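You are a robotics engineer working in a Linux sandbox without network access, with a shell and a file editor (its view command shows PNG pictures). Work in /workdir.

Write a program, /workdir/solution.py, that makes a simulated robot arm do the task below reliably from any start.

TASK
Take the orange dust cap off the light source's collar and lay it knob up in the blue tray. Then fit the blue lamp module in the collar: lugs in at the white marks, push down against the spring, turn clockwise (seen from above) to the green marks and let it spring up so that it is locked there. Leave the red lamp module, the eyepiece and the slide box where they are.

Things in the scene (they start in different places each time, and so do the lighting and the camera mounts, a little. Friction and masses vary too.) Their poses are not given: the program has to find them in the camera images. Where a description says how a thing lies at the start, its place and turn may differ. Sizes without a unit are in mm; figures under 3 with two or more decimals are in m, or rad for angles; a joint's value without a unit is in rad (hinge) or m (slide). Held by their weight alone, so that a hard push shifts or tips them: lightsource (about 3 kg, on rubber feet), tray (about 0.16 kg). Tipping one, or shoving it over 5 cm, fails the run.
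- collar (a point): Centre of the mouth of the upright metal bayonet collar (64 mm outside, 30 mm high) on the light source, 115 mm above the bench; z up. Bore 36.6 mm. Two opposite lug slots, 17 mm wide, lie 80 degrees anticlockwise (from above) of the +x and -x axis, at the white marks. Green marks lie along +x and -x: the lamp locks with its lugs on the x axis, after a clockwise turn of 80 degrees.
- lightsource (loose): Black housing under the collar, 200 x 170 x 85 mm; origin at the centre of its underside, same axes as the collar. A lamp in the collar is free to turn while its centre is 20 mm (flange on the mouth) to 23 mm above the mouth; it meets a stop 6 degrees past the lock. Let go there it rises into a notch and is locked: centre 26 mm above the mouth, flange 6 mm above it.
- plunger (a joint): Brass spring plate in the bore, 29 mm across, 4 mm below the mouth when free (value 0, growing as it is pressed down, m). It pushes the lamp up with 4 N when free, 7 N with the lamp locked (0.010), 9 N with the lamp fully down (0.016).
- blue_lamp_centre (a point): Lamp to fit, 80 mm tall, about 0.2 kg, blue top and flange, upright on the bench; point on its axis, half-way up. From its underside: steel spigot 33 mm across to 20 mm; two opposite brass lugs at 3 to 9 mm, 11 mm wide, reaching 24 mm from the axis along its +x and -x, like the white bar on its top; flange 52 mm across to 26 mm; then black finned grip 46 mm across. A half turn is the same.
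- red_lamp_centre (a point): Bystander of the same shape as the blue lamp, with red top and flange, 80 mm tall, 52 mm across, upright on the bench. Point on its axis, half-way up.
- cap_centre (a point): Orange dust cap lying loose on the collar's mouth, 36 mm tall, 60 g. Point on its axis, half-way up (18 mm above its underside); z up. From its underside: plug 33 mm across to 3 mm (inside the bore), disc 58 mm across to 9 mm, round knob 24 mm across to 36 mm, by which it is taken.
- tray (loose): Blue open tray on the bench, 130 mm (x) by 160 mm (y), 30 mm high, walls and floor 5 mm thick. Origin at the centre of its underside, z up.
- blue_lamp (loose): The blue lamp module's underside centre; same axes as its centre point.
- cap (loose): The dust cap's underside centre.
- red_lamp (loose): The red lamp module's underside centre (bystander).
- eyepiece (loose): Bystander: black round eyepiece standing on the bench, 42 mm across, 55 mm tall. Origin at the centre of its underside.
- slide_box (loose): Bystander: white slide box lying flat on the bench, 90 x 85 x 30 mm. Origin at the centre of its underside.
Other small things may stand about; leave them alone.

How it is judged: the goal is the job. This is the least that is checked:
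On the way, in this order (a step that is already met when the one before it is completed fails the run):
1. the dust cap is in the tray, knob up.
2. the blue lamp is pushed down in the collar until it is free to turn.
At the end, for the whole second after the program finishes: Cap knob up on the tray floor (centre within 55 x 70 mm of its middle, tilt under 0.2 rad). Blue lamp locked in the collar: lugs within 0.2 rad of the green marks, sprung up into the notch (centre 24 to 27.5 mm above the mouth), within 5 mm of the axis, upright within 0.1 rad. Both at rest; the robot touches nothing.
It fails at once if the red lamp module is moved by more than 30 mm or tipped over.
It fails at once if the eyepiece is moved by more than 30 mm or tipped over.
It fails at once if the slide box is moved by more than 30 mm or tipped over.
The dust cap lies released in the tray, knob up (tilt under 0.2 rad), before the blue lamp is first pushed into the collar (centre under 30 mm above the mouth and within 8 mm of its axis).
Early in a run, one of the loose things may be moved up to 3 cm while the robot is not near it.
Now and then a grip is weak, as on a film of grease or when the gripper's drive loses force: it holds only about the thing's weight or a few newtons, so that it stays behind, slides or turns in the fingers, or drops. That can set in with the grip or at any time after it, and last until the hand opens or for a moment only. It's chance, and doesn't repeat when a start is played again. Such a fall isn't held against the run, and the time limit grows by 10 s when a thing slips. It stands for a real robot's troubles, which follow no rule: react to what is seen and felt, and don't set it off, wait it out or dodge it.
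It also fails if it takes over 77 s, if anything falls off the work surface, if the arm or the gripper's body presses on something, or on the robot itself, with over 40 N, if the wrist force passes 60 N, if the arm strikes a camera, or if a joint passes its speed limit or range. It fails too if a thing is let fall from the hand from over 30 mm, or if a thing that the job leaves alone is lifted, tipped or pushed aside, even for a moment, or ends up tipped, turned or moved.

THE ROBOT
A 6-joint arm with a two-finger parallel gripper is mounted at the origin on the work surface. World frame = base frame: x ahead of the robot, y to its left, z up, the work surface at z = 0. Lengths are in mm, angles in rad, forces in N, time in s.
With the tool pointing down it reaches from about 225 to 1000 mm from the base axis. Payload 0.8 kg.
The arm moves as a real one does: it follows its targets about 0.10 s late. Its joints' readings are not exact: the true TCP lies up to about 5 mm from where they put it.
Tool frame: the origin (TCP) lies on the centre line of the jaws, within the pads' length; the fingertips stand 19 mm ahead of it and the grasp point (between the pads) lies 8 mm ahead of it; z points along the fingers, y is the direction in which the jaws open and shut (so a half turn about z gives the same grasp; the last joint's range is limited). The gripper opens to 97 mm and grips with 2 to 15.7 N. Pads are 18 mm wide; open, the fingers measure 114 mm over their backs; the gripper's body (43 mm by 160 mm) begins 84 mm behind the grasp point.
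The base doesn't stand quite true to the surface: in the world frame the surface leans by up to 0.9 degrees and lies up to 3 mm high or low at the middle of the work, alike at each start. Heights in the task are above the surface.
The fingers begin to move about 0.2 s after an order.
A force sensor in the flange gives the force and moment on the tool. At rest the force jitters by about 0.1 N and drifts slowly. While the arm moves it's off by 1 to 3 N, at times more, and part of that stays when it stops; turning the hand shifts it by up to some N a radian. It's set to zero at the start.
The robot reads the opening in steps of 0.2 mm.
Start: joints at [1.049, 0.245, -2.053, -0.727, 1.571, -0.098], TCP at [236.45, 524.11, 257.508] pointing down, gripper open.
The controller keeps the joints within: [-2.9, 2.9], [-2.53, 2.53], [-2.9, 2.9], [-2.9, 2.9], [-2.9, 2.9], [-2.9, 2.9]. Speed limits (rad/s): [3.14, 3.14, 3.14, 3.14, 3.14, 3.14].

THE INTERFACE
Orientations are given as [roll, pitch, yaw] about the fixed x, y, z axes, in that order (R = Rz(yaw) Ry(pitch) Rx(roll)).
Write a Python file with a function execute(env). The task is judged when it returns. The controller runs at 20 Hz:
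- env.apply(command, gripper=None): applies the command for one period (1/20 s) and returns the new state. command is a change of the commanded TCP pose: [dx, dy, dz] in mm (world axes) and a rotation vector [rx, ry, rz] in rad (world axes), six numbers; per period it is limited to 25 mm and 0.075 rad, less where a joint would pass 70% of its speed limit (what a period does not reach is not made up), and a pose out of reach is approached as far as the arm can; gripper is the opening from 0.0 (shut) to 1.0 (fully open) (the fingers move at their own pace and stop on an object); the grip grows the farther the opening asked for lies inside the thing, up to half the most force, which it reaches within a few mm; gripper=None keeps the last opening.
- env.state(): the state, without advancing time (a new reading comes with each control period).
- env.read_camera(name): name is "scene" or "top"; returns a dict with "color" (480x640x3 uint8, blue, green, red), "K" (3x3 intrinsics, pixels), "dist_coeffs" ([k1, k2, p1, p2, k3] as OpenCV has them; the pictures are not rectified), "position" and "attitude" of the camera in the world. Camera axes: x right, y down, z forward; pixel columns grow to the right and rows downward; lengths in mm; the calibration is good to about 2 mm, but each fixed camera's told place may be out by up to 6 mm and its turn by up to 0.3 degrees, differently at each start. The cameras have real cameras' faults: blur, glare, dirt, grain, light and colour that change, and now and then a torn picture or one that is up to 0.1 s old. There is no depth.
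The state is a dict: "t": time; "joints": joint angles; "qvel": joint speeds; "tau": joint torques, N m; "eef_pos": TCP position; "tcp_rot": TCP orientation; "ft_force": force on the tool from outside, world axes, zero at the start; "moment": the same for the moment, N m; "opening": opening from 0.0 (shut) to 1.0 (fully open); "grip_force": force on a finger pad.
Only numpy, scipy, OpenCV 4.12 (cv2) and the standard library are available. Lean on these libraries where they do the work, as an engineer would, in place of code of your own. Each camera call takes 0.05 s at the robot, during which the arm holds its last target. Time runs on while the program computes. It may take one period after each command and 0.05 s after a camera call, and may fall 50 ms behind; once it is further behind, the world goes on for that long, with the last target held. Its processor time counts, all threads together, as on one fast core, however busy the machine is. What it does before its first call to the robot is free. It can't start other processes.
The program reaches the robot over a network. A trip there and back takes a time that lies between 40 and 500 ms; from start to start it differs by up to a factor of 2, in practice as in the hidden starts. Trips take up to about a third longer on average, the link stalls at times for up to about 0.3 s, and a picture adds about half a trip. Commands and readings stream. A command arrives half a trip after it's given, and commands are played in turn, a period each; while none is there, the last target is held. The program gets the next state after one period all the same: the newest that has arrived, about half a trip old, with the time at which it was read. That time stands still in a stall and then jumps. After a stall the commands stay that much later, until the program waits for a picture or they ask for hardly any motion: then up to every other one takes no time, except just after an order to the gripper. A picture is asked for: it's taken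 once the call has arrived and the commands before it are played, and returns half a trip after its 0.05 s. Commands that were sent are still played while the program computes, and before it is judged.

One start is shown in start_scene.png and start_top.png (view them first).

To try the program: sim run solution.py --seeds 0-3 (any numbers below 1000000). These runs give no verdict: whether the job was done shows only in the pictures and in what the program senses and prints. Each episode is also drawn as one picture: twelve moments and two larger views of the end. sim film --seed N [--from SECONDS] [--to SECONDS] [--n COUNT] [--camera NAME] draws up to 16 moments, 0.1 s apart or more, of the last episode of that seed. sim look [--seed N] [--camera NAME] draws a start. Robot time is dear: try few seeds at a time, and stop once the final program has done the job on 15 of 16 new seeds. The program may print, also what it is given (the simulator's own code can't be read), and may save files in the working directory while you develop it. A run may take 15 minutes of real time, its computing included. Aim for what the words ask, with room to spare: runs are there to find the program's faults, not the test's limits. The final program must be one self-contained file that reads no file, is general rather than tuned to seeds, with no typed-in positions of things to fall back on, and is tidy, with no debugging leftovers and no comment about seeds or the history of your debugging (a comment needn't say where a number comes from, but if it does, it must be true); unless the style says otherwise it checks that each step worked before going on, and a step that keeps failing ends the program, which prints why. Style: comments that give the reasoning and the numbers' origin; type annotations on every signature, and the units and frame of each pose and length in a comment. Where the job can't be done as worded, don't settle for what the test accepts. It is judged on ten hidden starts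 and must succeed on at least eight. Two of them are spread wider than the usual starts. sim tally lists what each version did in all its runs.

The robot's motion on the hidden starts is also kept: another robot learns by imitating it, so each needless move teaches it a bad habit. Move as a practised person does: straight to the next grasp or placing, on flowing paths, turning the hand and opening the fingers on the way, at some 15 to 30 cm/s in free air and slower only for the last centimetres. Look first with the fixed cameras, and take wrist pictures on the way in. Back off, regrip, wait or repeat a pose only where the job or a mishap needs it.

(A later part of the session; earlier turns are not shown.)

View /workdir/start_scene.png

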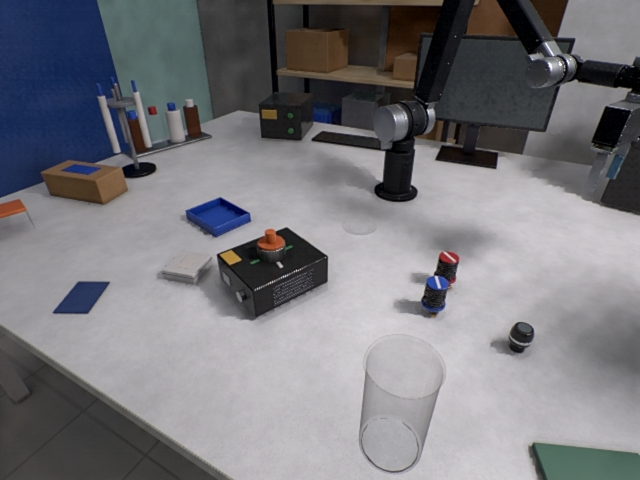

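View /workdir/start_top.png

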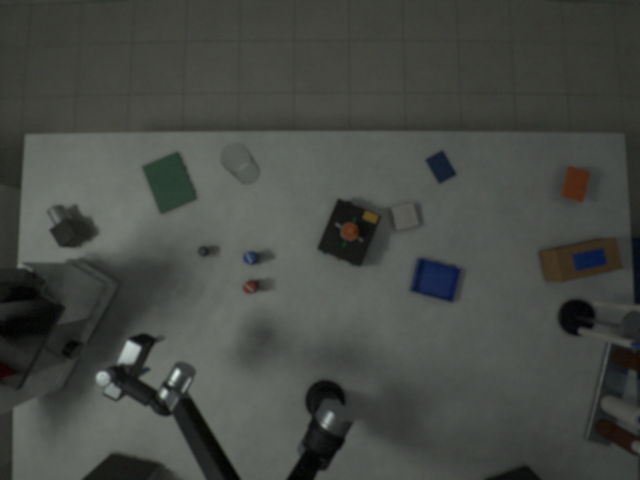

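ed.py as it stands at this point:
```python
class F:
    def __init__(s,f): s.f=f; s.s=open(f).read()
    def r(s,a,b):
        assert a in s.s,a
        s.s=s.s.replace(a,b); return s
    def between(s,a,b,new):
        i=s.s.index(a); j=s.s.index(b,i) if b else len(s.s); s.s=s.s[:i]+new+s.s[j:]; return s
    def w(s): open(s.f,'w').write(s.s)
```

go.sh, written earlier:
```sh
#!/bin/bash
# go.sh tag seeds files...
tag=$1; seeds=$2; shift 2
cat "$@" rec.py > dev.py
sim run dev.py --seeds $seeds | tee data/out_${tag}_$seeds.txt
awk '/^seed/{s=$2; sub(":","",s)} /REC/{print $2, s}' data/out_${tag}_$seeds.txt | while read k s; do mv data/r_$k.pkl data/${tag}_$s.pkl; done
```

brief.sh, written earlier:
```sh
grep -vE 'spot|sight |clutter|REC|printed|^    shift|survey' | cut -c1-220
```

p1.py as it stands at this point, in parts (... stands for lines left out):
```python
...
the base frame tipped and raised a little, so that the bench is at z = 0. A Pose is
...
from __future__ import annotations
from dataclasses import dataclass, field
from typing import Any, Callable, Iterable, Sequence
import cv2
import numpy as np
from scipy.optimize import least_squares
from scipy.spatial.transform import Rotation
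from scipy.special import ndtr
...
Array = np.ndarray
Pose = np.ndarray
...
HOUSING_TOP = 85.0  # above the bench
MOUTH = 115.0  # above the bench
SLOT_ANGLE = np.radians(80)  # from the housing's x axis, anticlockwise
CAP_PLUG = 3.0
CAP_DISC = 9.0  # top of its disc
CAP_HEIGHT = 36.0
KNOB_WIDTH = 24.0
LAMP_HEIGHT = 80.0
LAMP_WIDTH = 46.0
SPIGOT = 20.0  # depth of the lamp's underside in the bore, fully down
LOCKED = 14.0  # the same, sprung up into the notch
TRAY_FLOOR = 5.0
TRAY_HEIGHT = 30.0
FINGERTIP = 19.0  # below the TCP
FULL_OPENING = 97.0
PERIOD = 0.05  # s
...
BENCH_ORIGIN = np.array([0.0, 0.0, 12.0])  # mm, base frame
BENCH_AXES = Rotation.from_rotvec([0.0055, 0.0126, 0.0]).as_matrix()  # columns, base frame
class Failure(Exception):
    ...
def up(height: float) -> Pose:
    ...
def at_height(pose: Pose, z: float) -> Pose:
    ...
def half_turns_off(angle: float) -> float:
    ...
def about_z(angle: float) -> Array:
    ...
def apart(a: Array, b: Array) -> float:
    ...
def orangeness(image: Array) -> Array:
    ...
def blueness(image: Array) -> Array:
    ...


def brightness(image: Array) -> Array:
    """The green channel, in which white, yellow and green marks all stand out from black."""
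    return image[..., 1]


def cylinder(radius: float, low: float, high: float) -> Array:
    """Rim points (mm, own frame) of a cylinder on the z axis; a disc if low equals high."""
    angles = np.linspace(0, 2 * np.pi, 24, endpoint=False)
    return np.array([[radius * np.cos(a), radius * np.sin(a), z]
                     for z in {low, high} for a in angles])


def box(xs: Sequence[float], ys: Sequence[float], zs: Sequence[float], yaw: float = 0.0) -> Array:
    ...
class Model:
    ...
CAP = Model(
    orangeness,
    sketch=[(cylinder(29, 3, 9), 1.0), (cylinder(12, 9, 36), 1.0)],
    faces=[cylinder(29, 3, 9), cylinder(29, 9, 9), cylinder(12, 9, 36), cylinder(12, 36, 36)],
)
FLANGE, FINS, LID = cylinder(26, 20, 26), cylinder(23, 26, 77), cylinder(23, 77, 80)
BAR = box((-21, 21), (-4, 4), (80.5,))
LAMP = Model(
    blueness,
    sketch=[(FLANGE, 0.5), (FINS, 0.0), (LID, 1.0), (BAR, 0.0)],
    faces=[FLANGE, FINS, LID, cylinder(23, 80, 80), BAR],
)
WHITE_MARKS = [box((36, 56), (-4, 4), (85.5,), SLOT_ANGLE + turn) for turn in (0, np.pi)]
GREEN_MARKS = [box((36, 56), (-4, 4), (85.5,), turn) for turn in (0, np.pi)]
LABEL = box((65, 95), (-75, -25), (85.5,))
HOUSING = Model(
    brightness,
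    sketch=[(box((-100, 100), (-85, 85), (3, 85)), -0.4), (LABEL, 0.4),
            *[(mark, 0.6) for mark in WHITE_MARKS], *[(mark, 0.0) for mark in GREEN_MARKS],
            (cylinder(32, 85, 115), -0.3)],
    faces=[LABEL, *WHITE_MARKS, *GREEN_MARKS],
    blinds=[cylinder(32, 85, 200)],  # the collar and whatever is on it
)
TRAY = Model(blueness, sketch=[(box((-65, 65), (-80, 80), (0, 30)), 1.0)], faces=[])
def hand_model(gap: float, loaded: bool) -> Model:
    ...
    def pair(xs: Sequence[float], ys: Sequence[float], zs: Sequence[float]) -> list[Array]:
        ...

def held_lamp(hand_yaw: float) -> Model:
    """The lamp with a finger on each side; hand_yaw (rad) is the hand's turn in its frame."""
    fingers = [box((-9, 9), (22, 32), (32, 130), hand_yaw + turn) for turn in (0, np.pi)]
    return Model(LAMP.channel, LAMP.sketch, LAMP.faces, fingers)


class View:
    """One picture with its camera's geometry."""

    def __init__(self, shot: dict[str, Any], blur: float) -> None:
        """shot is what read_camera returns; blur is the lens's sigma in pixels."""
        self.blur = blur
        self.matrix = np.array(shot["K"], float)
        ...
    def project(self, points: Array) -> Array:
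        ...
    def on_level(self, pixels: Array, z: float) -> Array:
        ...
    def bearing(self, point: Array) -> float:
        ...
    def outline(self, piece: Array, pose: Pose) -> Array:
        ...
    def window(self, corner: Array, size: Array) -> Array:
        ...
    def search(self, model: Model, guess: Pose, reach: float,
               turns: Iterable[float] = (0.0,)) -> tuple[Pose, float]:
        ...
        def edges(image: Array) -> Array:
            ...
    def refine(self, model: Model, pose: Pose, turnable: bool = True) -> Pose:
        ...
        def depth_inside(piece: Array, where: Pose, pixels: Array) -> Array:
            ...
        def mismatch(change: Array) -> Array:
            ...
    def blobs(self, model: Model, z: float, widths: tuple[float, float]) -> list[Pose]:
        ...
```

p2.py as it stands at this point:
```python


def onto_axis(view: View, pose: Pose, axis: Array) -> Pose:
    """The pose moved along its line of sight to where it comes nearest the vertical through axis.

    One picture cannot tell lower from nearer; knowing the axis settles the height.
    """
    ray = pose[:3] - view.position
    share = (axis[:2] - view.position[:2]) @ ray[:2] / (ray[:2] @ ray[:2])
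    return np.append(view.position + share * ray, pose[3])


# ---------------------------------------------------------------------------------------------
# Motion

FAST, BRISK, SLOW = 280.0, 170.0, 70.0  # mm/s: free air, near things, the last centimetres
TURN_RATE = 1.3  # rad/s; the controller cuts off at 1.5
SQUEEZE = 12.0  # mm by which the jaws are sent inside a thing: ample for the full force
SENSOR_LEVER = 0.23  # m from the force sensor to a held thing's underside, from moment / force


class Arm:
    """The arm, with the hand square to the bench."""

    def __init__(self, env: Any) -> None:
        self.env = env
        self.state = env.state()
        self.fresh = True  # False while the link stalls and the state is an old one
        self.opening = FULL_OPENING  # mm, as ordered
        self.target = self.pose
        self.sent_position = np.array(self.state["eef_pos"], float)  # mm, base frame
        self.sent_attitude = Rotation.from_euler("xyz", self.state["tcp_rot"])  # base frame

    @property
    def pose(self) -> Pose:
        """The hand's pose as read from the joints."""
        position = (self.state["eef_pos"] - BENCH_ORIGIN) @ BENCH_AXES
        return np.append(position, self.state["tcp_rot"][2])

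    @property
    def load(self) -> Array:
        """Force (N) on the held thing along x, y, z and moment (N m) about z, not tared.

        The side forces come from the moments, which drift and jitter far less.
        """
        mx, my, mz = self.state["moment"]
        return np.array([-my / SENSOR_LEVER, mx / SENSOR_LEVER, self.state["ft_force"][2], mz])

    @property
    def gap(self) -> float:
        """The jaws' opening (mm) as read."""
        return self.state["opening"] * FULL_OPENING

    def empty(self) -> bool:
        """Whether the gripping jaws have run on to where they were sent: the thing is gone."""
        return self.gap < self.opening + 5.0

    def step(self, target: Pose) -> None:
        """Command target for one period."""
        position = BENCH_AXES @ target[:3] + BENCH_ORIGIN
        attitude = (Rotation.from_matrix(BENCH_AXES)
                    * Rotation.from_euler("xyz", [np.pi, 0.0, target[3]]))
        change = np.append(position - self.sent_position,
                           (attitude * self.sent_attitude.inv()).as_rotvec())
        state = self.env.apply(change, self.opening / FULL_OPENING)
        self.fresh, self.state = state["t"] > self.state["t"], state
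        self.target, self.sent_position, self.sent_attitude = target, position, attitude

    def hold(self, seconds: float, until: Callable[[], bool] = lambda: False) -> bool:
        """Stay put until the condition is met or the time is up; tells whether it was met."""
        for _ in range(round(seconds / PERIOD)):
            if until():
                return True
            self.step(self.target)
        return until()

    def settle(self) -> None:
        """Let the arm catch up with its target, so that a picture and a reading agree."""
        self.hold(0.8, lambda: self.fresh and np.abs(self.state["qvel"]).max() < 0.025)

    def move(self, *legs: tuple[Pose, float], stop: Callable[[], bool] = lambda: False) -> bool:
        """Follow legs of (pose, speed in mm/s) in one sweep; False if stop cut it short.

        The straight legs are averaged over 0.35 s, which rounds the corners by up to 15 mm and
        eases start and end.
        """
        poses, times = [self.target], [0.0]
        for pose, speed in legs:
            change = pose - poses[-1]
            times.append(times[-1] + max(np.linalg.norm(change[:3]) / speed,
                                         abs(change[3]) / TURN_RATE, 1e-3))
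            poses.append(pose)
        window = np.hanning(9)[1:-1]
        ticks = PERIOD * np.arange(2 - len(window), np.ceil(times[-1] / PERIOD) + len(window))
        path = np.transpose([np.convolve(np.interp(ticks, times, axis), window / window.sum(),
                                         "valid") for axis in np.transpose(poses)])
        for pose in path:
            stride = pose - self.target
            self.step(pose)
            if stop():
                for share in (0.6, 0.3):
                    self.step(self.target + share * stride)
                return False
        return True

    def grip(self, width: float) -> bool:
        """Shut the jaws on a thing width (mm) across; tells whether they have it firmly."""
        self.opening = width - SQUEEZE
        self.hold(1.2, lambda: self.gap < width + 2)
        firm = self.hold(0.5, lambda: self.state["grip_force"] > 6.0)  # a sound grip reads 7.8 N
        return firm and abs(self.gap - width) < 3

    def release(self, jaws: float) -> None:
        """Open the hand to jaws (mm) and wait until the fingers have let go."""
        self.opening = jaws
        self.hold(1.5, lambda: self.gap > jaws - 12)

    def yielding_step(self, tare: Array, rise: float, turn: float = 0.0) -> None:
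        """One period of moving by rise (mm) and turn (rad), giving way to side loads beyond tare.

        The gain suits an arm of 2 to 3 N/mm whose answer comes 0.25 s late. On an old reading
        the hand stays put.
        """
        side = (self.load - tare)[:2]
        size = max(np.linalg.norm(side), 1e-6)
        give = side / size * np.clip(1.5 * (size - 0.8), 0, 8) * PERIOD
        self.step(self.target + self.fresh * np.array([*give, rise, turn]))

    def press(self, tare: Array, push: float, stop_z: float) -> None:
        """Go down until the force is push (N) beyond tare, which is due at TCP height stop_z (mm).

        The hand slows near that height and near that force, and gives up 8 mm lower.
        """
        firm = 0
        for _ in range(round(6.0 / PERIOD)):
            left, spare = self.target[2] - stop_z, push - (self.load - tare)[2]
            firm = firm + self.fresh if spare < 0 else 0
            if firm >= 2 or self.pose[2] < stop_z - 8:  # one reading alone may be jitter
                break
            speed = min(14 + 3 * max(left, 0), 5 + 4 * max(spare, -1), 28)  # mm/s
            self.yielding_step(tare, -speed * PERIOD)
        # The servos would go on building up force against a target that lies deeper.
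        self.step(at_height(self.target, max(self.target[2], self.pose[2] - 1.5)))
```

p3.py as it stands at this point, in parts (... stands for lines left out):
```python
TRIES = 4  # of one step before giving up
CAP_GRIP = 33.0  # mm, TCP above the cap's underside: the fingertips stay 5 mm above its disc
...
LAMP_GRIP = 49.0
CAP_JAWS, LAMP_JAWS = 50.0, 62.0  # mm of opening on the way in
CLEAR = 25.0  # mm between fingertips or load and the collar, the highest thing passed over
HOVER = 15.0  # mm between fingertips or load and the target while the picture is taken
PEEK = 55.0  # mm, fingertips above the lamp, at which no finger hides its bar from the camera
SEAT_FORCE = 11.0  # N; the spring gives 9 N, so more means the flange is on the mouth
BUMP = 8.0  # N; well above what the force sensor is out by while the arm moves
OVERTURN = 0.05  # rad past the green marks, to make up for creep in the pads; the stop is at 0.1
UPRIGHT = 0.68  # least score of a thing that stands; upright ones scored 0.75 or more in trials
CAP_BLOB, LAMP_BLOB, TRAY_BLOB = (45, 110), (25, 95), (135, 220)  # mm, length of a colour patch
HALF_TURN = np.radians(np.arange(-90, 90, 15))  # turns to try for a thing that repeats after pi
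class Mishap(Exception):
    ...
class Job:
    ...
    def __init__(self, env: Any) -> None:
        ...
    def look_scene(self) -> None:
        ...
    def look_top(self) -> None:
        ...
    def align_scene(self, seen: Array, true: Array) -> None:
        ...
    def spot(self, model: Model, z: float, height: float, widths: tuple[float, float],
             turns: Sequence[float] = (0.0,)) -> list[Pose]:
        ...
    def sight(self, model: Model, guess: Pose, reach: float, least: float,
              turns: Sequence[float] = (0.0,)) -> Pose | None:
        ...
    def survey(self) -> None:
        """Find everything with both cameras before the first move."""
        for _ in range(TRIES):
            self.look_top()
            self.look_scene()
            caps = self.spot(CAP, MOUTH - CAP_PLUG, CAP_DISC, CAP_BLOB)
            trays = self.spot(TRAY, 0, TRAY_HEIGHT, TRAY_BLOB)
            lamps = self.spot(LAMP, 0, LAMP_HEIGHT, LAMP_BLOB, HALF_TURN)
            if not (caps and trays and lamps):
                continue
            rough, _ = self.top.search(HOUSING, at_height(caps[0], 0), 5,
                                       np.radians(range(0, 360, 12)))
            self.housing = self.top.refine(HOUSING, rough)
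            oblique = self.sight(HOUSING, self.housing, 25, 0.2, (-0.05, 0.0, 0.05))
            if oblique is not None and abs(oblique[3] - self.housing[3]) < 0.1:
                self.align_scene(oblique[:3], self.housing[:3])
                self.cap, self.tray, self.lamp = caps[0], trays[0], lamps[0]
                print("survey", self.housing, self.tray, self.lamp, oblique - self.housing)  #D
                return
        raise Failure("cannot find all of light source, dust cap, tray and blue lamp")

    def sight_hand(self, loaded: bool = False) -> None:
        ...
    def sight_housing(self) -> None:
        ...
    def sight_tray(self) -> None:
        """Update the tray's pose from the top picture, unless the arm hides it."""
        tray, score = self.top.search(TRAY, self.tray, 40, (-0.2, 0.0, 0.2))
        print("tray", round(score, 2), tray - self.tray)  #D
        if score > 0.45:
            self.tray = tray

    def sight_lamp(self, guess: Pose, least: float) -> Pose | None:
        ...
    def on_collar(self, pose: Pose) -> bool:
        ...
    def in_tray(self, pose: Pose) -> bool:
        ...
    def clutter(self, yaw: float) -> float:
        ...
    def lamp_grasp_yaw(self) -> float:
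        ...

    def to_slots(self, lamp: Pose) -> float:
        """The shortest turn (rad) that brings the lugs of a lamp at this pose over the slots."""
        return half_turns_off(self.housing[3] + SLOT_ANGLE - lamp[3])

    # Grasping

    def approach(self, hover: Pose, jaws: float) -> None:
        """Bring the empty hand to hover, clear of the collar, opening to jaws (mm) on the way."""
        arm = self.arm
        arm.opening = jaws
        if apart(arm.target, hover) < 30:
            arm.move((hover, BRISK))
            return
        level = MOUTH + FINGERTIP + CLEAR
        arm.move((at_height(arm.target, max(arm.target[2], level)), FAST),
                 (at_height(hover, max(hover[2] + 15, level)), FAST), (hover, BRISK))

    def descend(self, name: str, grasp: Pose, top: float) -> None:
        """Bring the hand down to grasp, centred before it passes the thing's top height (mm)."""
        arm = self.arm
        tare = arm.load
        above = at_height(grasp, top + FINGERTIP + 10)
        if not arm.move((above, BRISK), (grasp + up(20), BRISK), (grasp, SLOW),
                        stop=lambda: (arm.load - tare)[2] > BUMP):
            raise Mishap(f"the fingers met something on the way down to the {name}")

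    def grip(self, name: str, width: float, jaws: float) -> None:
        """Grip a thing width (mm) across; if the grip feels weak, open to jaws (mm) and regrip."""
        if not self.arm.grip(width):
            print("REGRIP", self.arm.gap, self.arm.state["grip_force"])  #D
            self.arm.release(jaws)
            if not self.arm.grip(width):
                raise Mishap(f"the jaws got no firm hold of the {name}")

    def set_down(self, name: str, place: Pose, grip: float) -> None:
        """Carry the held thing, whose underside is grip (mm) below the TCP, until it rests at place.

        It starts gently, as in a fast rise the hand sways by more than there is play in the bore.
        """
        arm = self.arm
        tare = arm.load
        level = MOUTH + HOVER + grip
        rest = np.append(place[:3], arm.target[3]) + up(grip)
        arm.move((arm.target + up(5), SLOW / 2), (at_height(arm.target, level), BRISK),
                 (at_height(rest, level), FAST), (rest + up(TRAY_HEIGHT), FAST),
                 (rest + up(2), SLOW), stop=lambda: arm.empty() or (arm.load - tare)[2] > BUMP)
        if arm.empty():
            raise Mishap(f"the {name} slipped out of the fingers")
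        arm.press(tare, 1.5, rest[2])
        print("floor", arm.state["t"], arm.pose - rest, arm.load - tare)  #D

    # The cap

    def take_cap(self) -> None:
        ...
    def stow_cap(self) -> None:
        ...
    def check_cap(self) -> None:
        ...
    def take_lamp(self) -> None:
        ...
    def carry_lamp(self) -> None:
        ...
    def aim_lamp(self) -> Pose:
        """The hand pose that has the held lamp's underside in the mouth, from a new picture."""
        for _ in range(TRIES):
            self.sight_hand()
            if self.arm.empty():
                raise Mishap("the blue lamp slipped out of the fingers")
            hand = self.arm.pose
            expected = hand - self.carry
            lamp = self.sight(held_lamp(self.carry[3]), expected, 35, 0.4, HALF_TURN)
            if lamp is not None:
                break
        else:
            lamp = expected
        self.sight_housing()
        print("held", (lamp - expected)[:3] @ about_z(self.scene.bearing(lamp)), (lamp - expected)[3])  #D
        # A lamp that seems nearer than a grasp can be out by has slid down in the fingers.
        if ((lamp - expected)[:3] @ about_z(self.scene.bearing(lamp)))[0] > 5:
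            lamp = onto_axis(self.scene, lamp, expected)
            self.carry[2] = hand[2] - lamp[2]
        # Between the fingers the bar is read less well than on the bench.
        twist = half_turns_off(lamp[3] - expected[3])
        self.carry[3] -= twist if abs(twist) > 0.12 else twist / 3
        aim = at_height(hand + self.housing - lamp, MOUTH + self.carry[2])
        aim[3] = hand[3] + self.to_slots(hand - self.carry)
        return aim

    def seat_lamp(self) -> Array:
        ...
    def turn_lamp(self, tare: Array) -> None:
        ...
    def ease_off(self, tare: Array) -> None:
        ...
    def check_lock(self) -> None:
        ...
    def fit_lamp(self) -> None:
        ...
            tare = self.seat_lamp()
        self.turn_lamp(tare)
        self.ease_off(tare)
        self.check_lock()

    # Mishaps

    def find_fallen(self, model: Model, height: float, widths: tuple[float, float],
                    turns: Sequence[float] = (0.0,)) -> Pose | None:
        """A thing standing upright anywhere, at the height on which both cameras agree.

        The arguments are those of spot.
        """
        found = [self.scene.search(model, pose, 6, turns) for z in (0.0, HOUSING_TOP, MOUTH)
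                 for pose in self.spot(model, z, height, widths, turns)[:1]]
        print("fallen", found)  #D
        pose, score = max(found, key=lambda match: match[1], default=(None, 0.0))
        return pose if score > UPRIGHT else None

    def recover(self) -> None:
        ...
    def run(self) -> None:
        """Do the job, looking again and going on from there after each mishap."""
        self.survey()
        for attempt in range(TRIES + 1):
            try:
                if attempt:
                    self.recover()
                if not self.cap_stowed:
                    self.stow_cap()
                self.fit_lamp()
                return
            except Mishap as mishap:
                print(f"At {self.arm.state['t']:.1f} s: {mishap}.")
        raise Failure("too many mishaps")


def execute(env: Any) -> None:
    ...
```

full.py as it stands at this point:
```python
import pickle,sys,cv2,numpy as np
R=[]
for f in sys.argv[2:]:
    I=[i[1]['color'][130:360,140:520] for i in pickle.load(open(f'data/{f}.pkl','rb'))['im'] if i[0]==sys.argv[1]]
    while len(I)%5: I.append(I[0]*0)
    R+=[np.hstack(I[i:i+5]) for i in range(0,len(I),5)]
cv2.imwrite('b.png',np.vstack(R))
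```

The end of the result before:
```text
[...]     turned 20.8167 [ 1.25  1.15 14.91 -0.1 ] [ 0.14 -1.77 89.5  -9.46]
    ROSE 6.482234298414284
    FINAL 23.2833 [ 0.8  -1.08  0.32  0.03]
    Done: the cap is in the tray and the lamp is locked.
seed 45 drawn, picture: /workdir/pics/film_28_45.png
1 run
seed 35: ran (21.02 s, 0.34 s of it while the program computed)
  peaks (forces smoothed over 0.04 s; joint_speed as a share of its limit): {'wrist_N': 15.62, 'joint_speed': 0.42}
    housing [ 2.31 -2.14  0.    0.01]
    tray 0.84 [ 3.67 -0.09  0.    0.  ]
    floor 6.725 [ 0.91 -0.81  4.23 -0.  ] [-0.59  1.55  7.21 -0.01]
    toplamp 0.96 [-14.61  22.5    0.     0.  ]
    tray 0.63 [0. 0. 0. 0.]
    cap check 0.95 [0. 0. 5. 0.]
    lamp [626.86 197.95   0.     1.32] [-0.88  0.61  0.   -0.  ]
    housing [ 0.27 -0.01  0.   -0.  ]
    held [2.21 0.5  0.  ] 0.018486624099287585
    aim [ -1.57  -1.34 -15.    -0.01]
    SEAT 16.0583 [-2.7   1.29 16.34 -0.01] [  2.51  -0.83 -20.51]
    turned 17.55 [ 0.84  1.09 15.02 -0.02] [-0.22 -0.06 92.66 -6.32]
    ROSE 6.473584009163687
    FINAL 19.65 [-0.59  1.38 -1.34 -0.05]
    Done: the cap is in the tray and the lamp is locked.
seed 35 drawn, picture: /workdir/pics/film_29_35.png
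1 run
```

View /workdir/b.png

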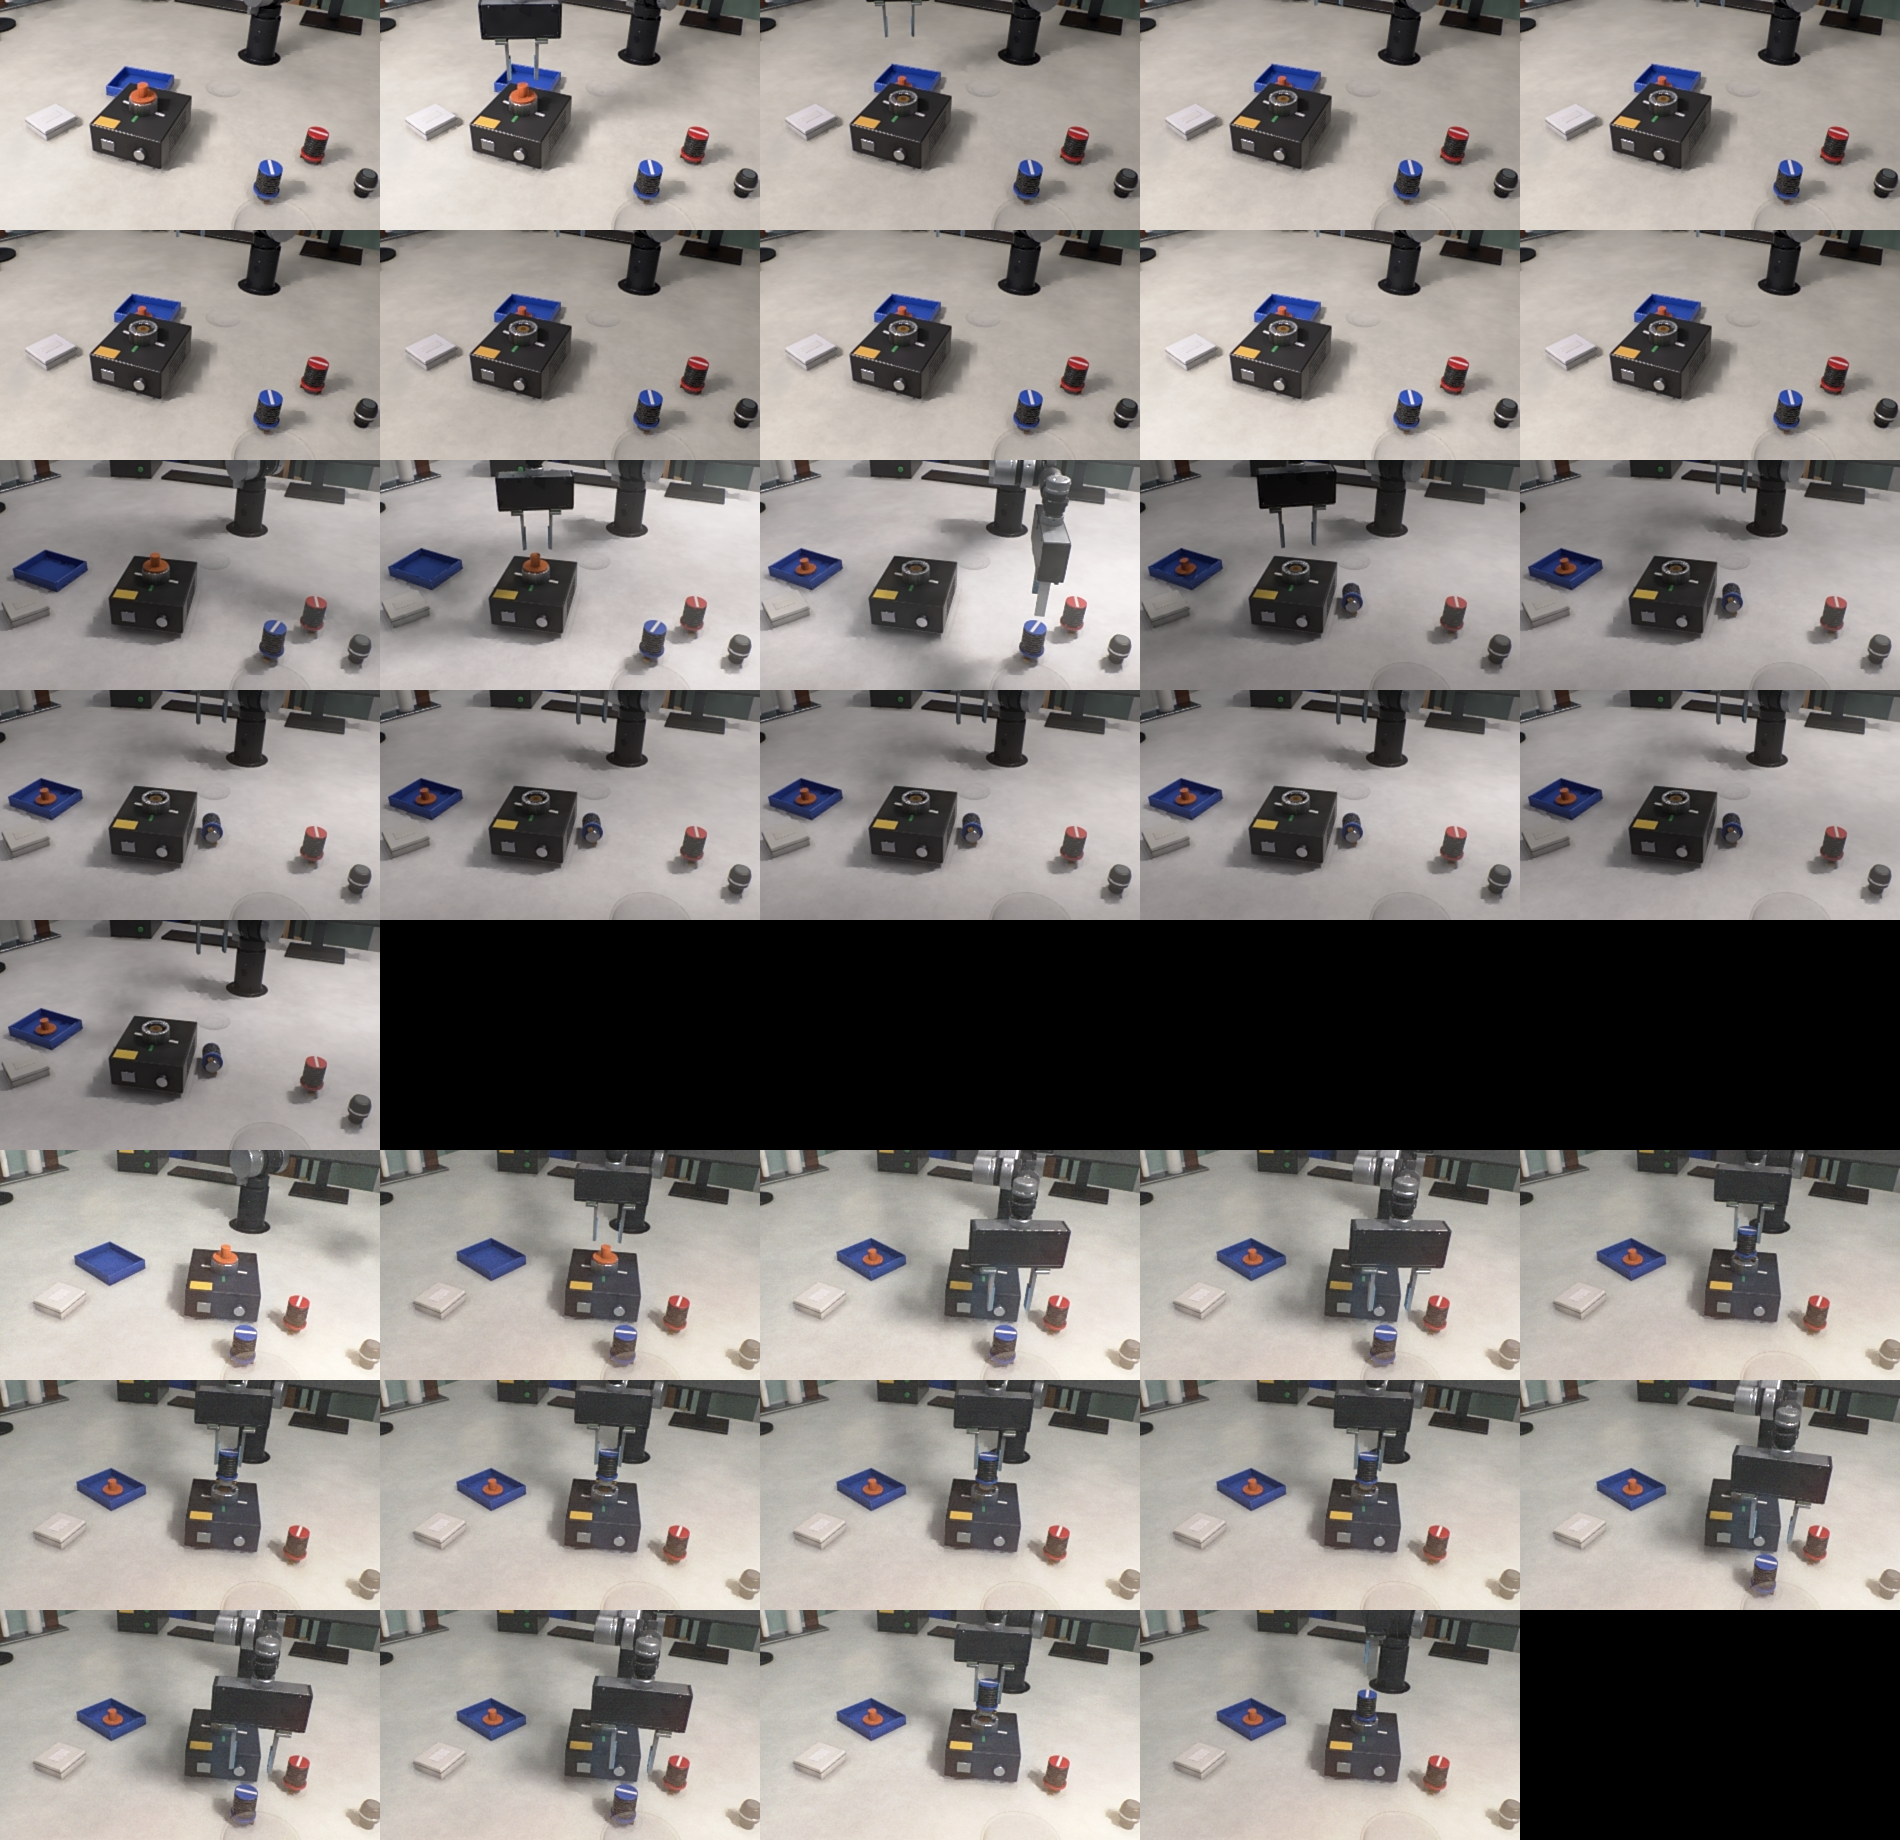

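```bash
cd /workdir; python3 - <<'E'
from ed import F
f=F('p1.py')
f.r("def cylinder(",'''def lampness(image: Array) -> Array:
    """Blue and dark together: a lying lamp shows only two thin blue rings, with black between."""
    return 2 * blueness(image) + 0.5 * np.maximum(1 - image[..., 2], 0)


def cylinder(''')
f.r("class View:",'''def lying_lamp(lid_nearer: bool) -> Model:
    """The lamp on its side; own frame: origin on the ground under its centre, x towards its lid."""
    sketch = [(cylinder(16.5, 0, 20), 0.3), (FLANGE, 1.0), (FINS, 0.5), (LID, 1.0)]
    sketch = [(piece[:, ::-1] + [-LAMP_HEIGHT / 2, 0, LYING_AXIS], tone)
              for piece, tone in (sketch + [(BAR, 0.1)] if lid_nearer else sketch[::-1])]
    return Model(lampness, sketch, [piece for piece, _ in sketch])


class View:''')
f.r("SPIGOT = ","LYING_AXIS = 25.0  # height of the centre of a lamp that lies on its flange and lid\nLYING_SLOPE = 0.055  # by which its axis then falls towards the lid\nSPIGOT = ").w()
f=F('p2.py')
f.r('"""The arm, with the hand square to the bench."""','"""The arm. The hand is square to the bench, except to stand a fallen lamp up."""')
f.r("        self.target = self.pose\n","        self.target = self.pose\n        self.lean = 0.0  # rad about the jaws' axis; positive leans the wrist along the hand's x\n")
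f.r("[np.pi, 0.0, target[3]]","[np.pi, self.lean, target[3]]")
f.r("    def move(self, *legs: tuple[Pose, float], stop: Callable[[], bool] = lambda: False) -> bool:","    def move(self, *legs: tuple[Pose, float], lean: float | None = None,\n             stop: Callable[[], bool] = lambda: False) -> bool:")
f.r("        eases start and end.\n","        eases start and end. If given, lean (rad) is reached evenly over the whole sweep.\n")
f.between("        window = np.hanning","            if stop():","""        lean = self.lean if lean is None else lean
        times = np.multiply(times, max(1.0, abs(lean - self.lean) / LEAN_RATE / times[-1]))
        axes = [*np.transpose(poses), self.lean + (lean - self.lean) * times / times[-1]]
        window = np.hanning(9)[1:-1]
        ticks = PERIOD * np.arange(2 - len(window), np.ceil(times[-1] / PERIOD) + len(window))
        path = np.transpose([np.convolve(np.interp(ticks, times, axis), window / window.sum(),
                                         "valid") for axis in axes])
        for point in path:
            stride, self.lean = point[:4] - self.target, point[4]
            self.step(point[:4])
""")
f.r("SQUEEZE =","LEAN_RATE = 0.6  # rad/s; a leaning wrist's joints run faster than the hand turns\nSQUEEZE =").w()
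f=F('p3.py')
f.r("if score > 0.45:\n            self.tray","if score > 0.3:\n            self.tray")
f.between("        tare = arm.load\n        level = MOUTH + HOVER + grip","        arm.press(tare, 1.5","""        tare = arm.load
        rest = np.append(place[:3], arm.target[3]) + up(grip)
        # A thing that has slid down in the fingers may catch on the way: then go higher.
        for level in (MOUTH + CLEAR + grip, MOUTH + 3 * CLEAR + grip):
            arm.move((arm.target + up(5), SLOW / 2), (at_height(arm.target, level), BRISK),
                     (at_height(rest, level), FAST), (rest + up(TRAY_HEIGHT), FAST),
                     (rest + up(2), SLOW), stop=lambda: arm.empty() or self.bumped(tare))
            if arm.empty():
                raise Mishap(f"the {name} slipped out of the fingers")
            if apart(arm.target, rest) < 5:
                break
        else:
            raise Failure(f"something bars the way of the {name}")
""")
f.r("(arm.load - tare)[2] > BUMP","self.bumped(tare)")
f.r("    def approach(",'''    def bumped(self, tare: Array) -> bool:
        """Whether something pushes the hand up; tare is the free-air load."""
        return (self.arm.load - tare)[2] > BUMP

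    def approach(''')
f.between("        # A lamp that seems nearer","        # Between the fingers","""        # Seeming nearer or farther than a grasp can be out by, it has slid in the fingers.
        level = onto_axis(self.scene, lamp, expected)
        if apart(level, lamp) > 6 and hand[2] - level[2] > LAMP_GRIP - 7:
            lamp, self.carry[2] = level, hand[2] - level[2]
""")
f.between("    def find_fallen(","    def run(",'''    def find_standing(self, model: Model, height: float, widths: tuple[float, float],
                      turns: Sequence[float] = (0.0,)) -> Pose | None:
        """A thing standing upright anywhere, at the height on which both cameras agree.

        The arguments are those of spot.
        """
        found = [self.scene.search(model, pose, 6, turns) for z in (0.0, HOUSING_TOP, MOUTH)
                 for pose in self.spot(model, z, height, widths, turns)[:1]]
        print("standing", found)  #D
        pose, score = max(found, key=lambda match: match[1], default=(None, 0.0))
        return pose if score > UPRIGHT else None

    def sight_lying(self, guess: Pose, reach: float) -> tuple[Pose, float]:
        """The lamp lying within reach (mm) of guess in the scene picture, and its score."""
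        matches = []
        for lid_nearer in (True, False):
            model = lying_lamp(lid_nearer)
            start = np.append(guess[:3], self.scene.bearing(guess) + np.pi * (not lid_nearer))
            matches.append((*self.scene.search(model, start, reach, HALF_TURN), model))
        pose, score, model = max(matches, key=lambda match: match[1])
        print("  lying", [(m[0], round(m[1], 2)) for m in matches])  #D
        return self.scene.refine(model, pose), score

    def find_lying(self, near: Pose) -> Pose | None:
        """The lamp on its side, on the bench or the housing, within 250 mm of near."""
        found = []
        for z in (0.0, HOUSING_TOP):
            rough, score = self.top.search(lying_lamp(False), at_height(near, z), 250,
                                           np.radians(range(0, 360, 20)))
            print("  toplying", rough, score)  #D
            found.append(self.sight_lying(rough, 12))
        pose, score = max(found, key=lambda match: match[1])
        return pose if score > 0.5 else None

    def stand_lamp_up(self, lying: Pose) -> None:
        """Take the lying lamp across its fins, swing it upright and stand it on the housing.

        The housing's top is known to be free, and there the leaning hand is above all else.
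        """
        arm = self.arm
        outward = np.arctan2(lying[1], lying[0])
        yaw = outward + half_turns_off(lying[3] - outward)
        level = max(MOUTH + CLEAR, lying[2] + LAMP_WIDTH + PEEK) + FINGERTIP
        self.approach(np.array([*lying[:2], level, yaw]), LAMP_JAWS)
        self.sight_hand()
        lying, score = self.sight_lying(lying, 20)
        if score < 0.5:
            raise Mishap("the blue lamp has rolled on")
        yaw += half_turns_off(lying[3] - yaw)
        to_lid = np.sign(np.cos(lying[3] - yaw))  # along the hand's x axis, or against it
        along = about_z(lying[3])[:, 0] * (LAMP_GRIP - LAMP_HEIGHT / 2)
        grasp = np.append(lying[:3] + along, yaw) + up(LYING_AXIS + 3)
        arm.move((at_height(grasp, level - CLEAR), BRISK), lean=to_lid * PICK_LEAN)
        self.descend("lying lamp", grasp, level - CLEAR - FINGERTIP - 20)
        self.grip("lying lamp", LAMP_WIDTH, LAMP_JAWS)

        corners = box((-66, 66), (-52, 52), (HOUSING_TOP,), self.housing[3]) + self.housing[:3]
        place = min(corners, key=np.linalg.norm)
        # Leaning across the arm's plane is within the wrist's reach at any distance from the base.
        across = np.arctan2(place[1], place[0]) + np.pi / 2
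        rest = np.append(place, yaw + half_turns_off(across - yaw)) + up(LAMP_GRIP)
        high = MOUTH + CLEAR + LAMP_HEIGHT
        if not (arm.move((at_height(grasp, high), BRISK), stop=arm.empty)
                and arm.move((at_height(rest, high), BRISK), stop=arm.empty,
                             lean=to_lid * (PICK_LEAN - np.pi / 2 - LYING_SLOPE))
                and arm.move((rest + up(8), BRISK), stop=arm.empty)):
            raise Mishap("the blue lamp slipped out of the fingers")
        arm.settle()
        arm.press(arm.load, 2.0, rest[2])
        print("stood", arm.pose - rest, arm.state["joints"])  #D
        arm.release(LAMP_JAWS + 15)
        self.lamp = self.lamp_home = np.append(place, 0.0)
        self.lift_clear()
        lamp = self.sight_lamp(self.lamp, 0.5)
        if lamp is None:
            raise Mishap("the blue lamp did not stay standing")
        self.lamp = lamp

    def lift_clear(self) -> None:
        """Open the hand, raise it clear of everything, square it and take a scene picture."""
        arm = self.arm
        arm.release(max(arm.opening, LAMP_JAWS))
        top = max(self.lamp[2] + LAMP_HEIGHT + PEEK, MOUTH + CAP_HEIGHT + HOVER)
        if arm.target[2] < top + FINGERTIP:
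            arm.move((at_height(arm.target, top + FINGERTIP), BRISK))
        if arm.lean:
            arm.move((arm.target, BRISK), lean=0.0)
        arm.settle()
        self.look_scene()

    def look_from_aside(self) -> None:
        """Draw the hand back to 300 mm from the base, out of the way, and take both pictures."""
        aside = at_height(self.arm.target, MOUTH + LAMP_HEIGHT + FINGERTIP + CLEAR)
        share = 300 / np.hypot(*aside[:2])
        self.arm.move((aside, FAST), (aside * [share, share, 1, 1], FAST))
        self.look_scene()
        self.look_top()

    def recover_cap(self) -> None:
        """Find the cap again after a mishap."""
        self.lift_clear()
        if self.sight(CAP, self.cap, 8, UPRIGHT) is None:
            self.look_from_aside()
            # In the tray the housing may hide it from the scene camera.
            stowed = filter(self.in_tray, self.spot(CAP, TRAY_FLOOR, CAP_DISC, CAP_BLOB))
            cap = next(stowed, self.find_standing(CAP, CAP_DISC, CAP_BLOB))
            if cap is None:
                raise Mishap("the dust cap is not seen knob up anywhere")
            self.cap = cap
        self.cap_stowed = self.in_tray(self.cap)

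    def recover_lamp(self) -> None:
        """Find the lamp again after a mishap, and stand it up if it has fallen over."""
        self.lift_clear()
        lamp = self.sight_lamp(self.lamp, UPRIGHT)
        if lamp is None:
            self.look_from_aside()
            lamp = self.find_standing(LAMP, LAMP_HEIGHT, LAMP_BLOB, HALF_TURN)
        if lamp is not None:
            self.lamp = lamp
            return
        lying = self.find_lying((self.lamp_home + self.housing) / 2)
        if lying is None:
            raise Mishap("the blue lamp is not seen anywhere")
        self.stand_lamp_up(lying)

''')
f.r("""                if attempt:
                    self.recover()
""","""                if attempt and self.cap_stowed:
                    self.recover_lamp()
                elif attempt:
                    self.recover_cap()
""")
f.r("caps[0], trays[0], lamps[0]\n","caps[0], trays[0], lamps[0]\n                self.lamp_home = self.lamp\n")
f.w()
E
cat > t8.py <<'E'
import pickle,sys,time
exec(''.join(open(f).read() for f in('p1.py','p2.py','p3.py')))
np.set_printoptions(precision=2,suppress=True,linewidth=200)
for f in sys.argv[1:]:
    I=pickle.load(open(f'data/{f}.pkl','rb'))['im']
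    class E:
        k=0
        def state(s): return I[0][2]
        def read_camera(s,n): return [i[1] for i in I if i[0]==n][s.k]
    e=E();j=Job(e);j.survey();e.k=-1;j.look_scene();j.look_top();t=time.time();print(j.find_lying((j.lamp+j.housing)/2),time.time()-t)
E
python3 t8.py f_43; sim film --seed 41 --from 4.5 --to 11 --n 12
```

```text
  spot [0.39, 0.55, 0.97]
  spot [0.89]
  spot [0.92]
  sight housing 0.65
survey [543.73 -51.37   0.     6.55] [ 544.87 -397.78    0.      0.  ] [585.41 248.68   0.    -0.25] [6.36 1.28 0.   0.01]
  toplying [480.01  67.52   0.     3.5 ] 0.7611628174781799
  lying [(array([501.36,  71.17,   0.  ,  -0.16]), 0.33), (array([478.86,  69.75,   0.  ,   3.5 ]), 0.75)]
  toplying [482.47  62.69  85.     3.5 ] 0.6940401792526245
  lying [(array([460.39,  45.43,  85.  ,  -0.16]), 0.24), (array([476.58,  44.49,  85.  ,   3.25]), 0.15)]
[481.44  69.75   0.     3.6 ] 0.14012360572814941
picture: /workdir/pics/part_0_41.png
```

View /workdir/pics/part_0_41.png

```bash
cd /workdir; python3 - <<'E'
from ed import F
F('p3.py').r("UPRIGHT = ","PICK_LEAN = np.radians(25)  # at a lying lamp: the most that keeps the body above the housing\nUPRIGHT = ").w()
E
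echo "FAULT=(46,30,37,3)" > f.py; ./go.sh g 43,46 p1.py p2.py p3.py f.py | bash brief.sh
```

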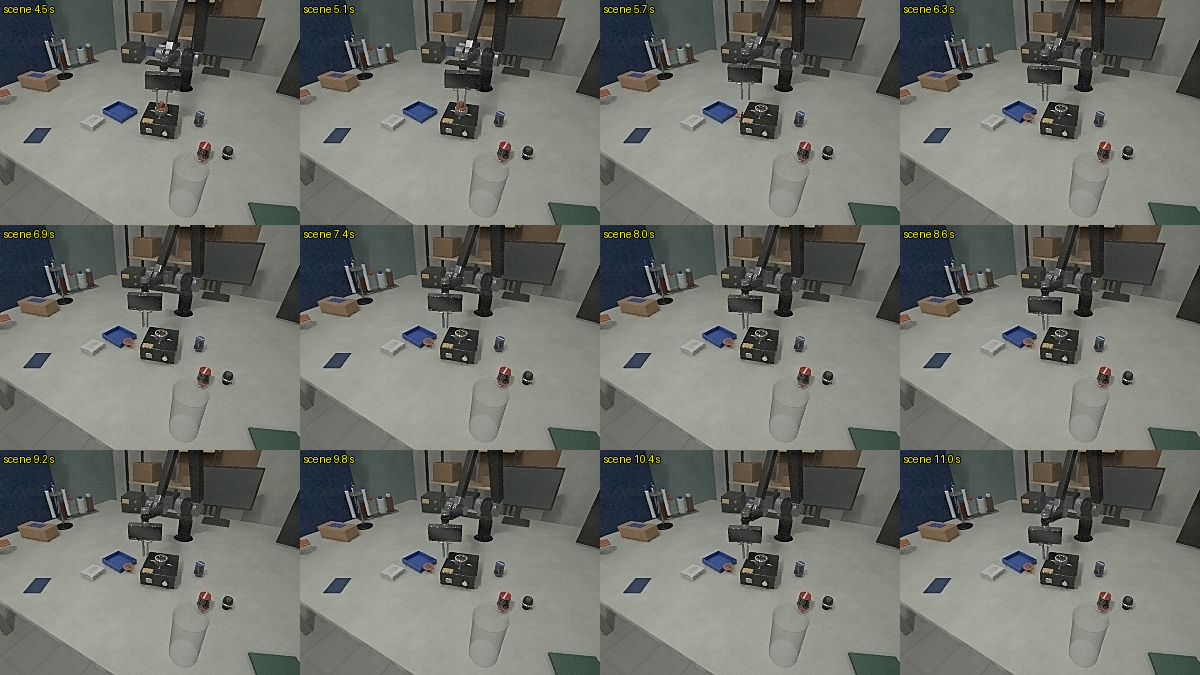

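```text
seed 43: ran (46.94 s, 0.99 s of it while the program computed)
  peaks (forces smoothed over 0.04 s; joint_speed as a share of its limit): {'wrist_N': 24.67, 'joint_speed': 0.39}
    housing [ 5.3  -2.78  0.    0.01]
    tray 0.89 [  4.03 -22.3    0.     0.  ]
    floor 7.6917 [ 1.21 -0.24  1.52 -0.  ] [ 0.2   1.39  6.6  -0.04]
    toplamp 0.93 [ 7.49 -3.55  0.    0.  ]
    tray 0.69 [0. 0. 0. 0.]
    cap check 0.93 [-0.06  3.7   5.    0.  ]
    lamp [593.9  246.12   0.    -0.14] [-0.25  2.03  0.   -0.06]
    At 15.2 s: the blue lamp slipped out of the fingers.
    standing []
      toplying [483.32  57.4    0.     3.56] 0.7791292667388916
      lying [(array([505.92,  59.01,   0.  ,  -0.15]), 0.32), (array([483.32,  57.4 ,   0.  ,   3.51]), 0.78)]
      toplying [486.09  49.64  85.     3.56] 0.7051723003387451
      lying [(array([463.67,  42.64,  85.  ,  -0.14]), 0.23), (array([468.18,  33.95,  85.  ,   3.52]), 0.15)]
      lying [(array([513.36,  61.68,   0.  ,  -0.15]), 0.42), (array([483.31,  56.81,   0.  ,   3.51]), 0.75)]
    At 21.5 s: the fingers met something on the way down to the lying lamp.
    standing []
      toplying [483.32  57.4    0.     3.56] 0.7907594442367554
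      lying [(array([505.91,  59.01,   0.  ,  -0.15]), 0.31), (array([483.32,  57.4 ,   0.  ,   3.51]), 0.77)]
      toplying [486.09  49.64  85.     3.56] 0.7110355496406555
      lying [(array([470.45,  29.6 ,  85.  ,   0.12]), 0.25), (array([474.75,  31.52,  85.  ,   3.52]), 0.17)]
      lying [(array([513.88,  67.93,   0.  ,   0.11]), 0.42), (array([482.33,  57.11,   0.  ,   3.51]), 0.75)]
    At 29.5 s: the fingers met something on the way down to the lying lamp.
    standing []
      toplying [483.32  57.4    0.     3.56] 0.7680625319480896
      lying [(array([505.91,  59.02,   0.  ,  -0.15]), 0.29), (array([483.32,  57.4 ,   0.  ,   3.51]), 0.76)]
      toplying [486.09  49.64  85.     3.56] 0.6872472763061523
      lying [(array([464.81,  40.46,  85.  ,  -0.14]), 0.27), (array([474.75,  31.51,  85.  ,   3.52]), 0.17)]
      lying [(array([515.36,  66.13,   0.  ,   0.11]), 0.43), (array([482.72,  57.5 ,   0.  ,   3.51]), 0.76)]
    At 37.4 s: the fingers met something on the way down to the lying lamp.
    standing []
      toplying [483.32  57.4    0.     3.56] 0.7635553479194641
      lying [(array([505.91,  59.01,   0.  ,  -0.15]), 0.31), (array([483.32,  57.4 ,   0.  ,   3.51]), 0.76)]
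      toplying [486.09  49.64  85.     3.56] 0.6773033142089844
      lying [(array([470.26,  40.17,  85.  ,  -0.14]), 0.26), (array([474.75,  31.51,  85.  ,   3.52]), 0.16)]
      lying [(array([515.21,  65.84,   0.  ,   0.11]), 0.43), (array([482.56,  57.21,   0.  ,   3.51]), 0.76)]
    At 45.6 s: the fingers met something on the way down to the lying lamp.
    Stopped: too many mishaps.
seed 46: ran (38.98 s, 0.97 s of it while the program computed)
  peaks (forces smoothed over 0.04 s; joint_speed as a share of its limit): {'wrist_N': 17.41, 'joint_speed': 0.26}
    housing [-0.42 -2.89  0.    0.02]
    tray 0.79 [0. 0. 0. 0.]
    floor 8.3333 [ 1.13 -0.28  0.06  0.  ] [-0.64  2.93 11.36 -0.01]
    toplamp 0.95 [-3.59 15.08  0.    0.  ]
    tray 0.63 [ 3.74 -0.07  0.    0.  ]
    cap check 0.93 [0.04 3.76 5.   0.  ]
    lamp [559.53 278.56   0.     2.88] [ 1.11  5.13  0.   -0.03]
    At 15.9 s: the blue lamp slipped out of the fingers.
    standing []
      toplying [573.48  54.03   0.     4.63] 0.7937631607055664
      lying [(array([570.2 ,  38.9 ,   0.  ,   1.24]), 0.41), (array([579.85,  57.53,   0.  ,   4.65]), 0.72)]
      toplying [568.95  50.82  85.     4.63] 0.7293078303337097
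      lying [(array([554.12,  29.9 ,  85.  ,   0.46]), 0.14), (array([555.38,  28.02,  85.  ,   2.29]), 0.19)]
      lying [(array([569.42,  40.06,   0.  ,   1.24]), 0.39), (array([579.08,  58.68,   0.  ,   4.64]), 0.7)]
    stood [ 0.97  0.06 -3.24  0.03] [-0.    0.67 -1.98 -0.62  0.43 -1.09]
    At 33.8 s: the blue lamp did not stay standing.
    standing [(array([ 592.48, -140.52,    0.  ,   -1.32]), 0.29925787448883057), (array([ 589.38, -121.52,   85.  ,   -0.28]), 0.5101590156555176), (array([ 579.54, -132.41,  115.  ,   -1.85]), 0.19034357368946075)]
      toplying [ 599.81 -242.91    0.      8.08] 0.4794621467590332
      lying [(array([ 587.85, -267.62,    0.  ,    1.05]), 0.21), (array([ 581.21, -249.05,    0.  ,    4.71]), 0.14)]
      toplying [ 868.44 -395.73   85.      5.29] 0.5990591049194336
      lying [(array([ 853.23, -401.  ,   85.  ,    0.89]), 0.12), (array([ 871.4 , -372.98,   85.  ,    5.34]), 0.11)]
    At 35.5 s: the blue lamp is not seen anywhere.
    standing [(array([ 592.48, -140.53,    0.  ,   -1.32]), 0.29690802097320557), (array([ 589.37, -121.54,   85.  ,   -0.27]), 0.5172431468963623), (array([ 579.53, -132.43,  115.  ,   -1.84]), 0.18890242278575897)]
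      toplying [ 599.81 -242.91    0.      8.08] 0.48608094453811646
      lying [(array([ 587.85, -267.62,    0.  ,    1.05]), 0.22), (array([ 581.21, -249.05,    0.  ,    4.71]), 0.13)]
      toplying [ 868.44 -395.73   85.      5.29] 0.592904269695282
      lying [(array([ 853.23, -401.  ,   85.  ,    0.89]), 0.12), (array([ 874.94, -378.27,   85.  ,    5.34]), 0.11)]
    At 36.4 s: the blue lamp is not seen anywhere.
    standing [(array([ 593.21, -144.65,    0.  ,    1.56]), 0.28876185417175293), (array([ 592.4 , -120.74,   85.  ,    2.87]), 0.531488835811615), (array([ 580.14, -127.59,  115.  ,    1.29]), 0.1792779564857483)]
      toplying [ 595.99 -246.62    0.      8.08] 0.4750578701496124
      lying [(array([ 582.43, -269.31,    0.  ,    1.83]), 0.21), (array([ 585.38, -273.72,    0.  ,    3.41]), 0.15)]
      toplying [ 868.44 -395.73   85.      5.29] 0.5941238403320312
      lying [(array([ 853.23, -401.  ,   85.  ,    0.89]), 0.11), (array([ 871.4 , -372.98,   85.  ,    5.34]), 0.11)]
    At 37.3 s: the blue lamp is not seen anywhere.
    Stopped: too many mishaps.
seed 43 drawn, picture: /workdir/pics/film_31_43.png
seed 46 drawn, picture: /workdir/pics/film_31_46.png
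2 run
```

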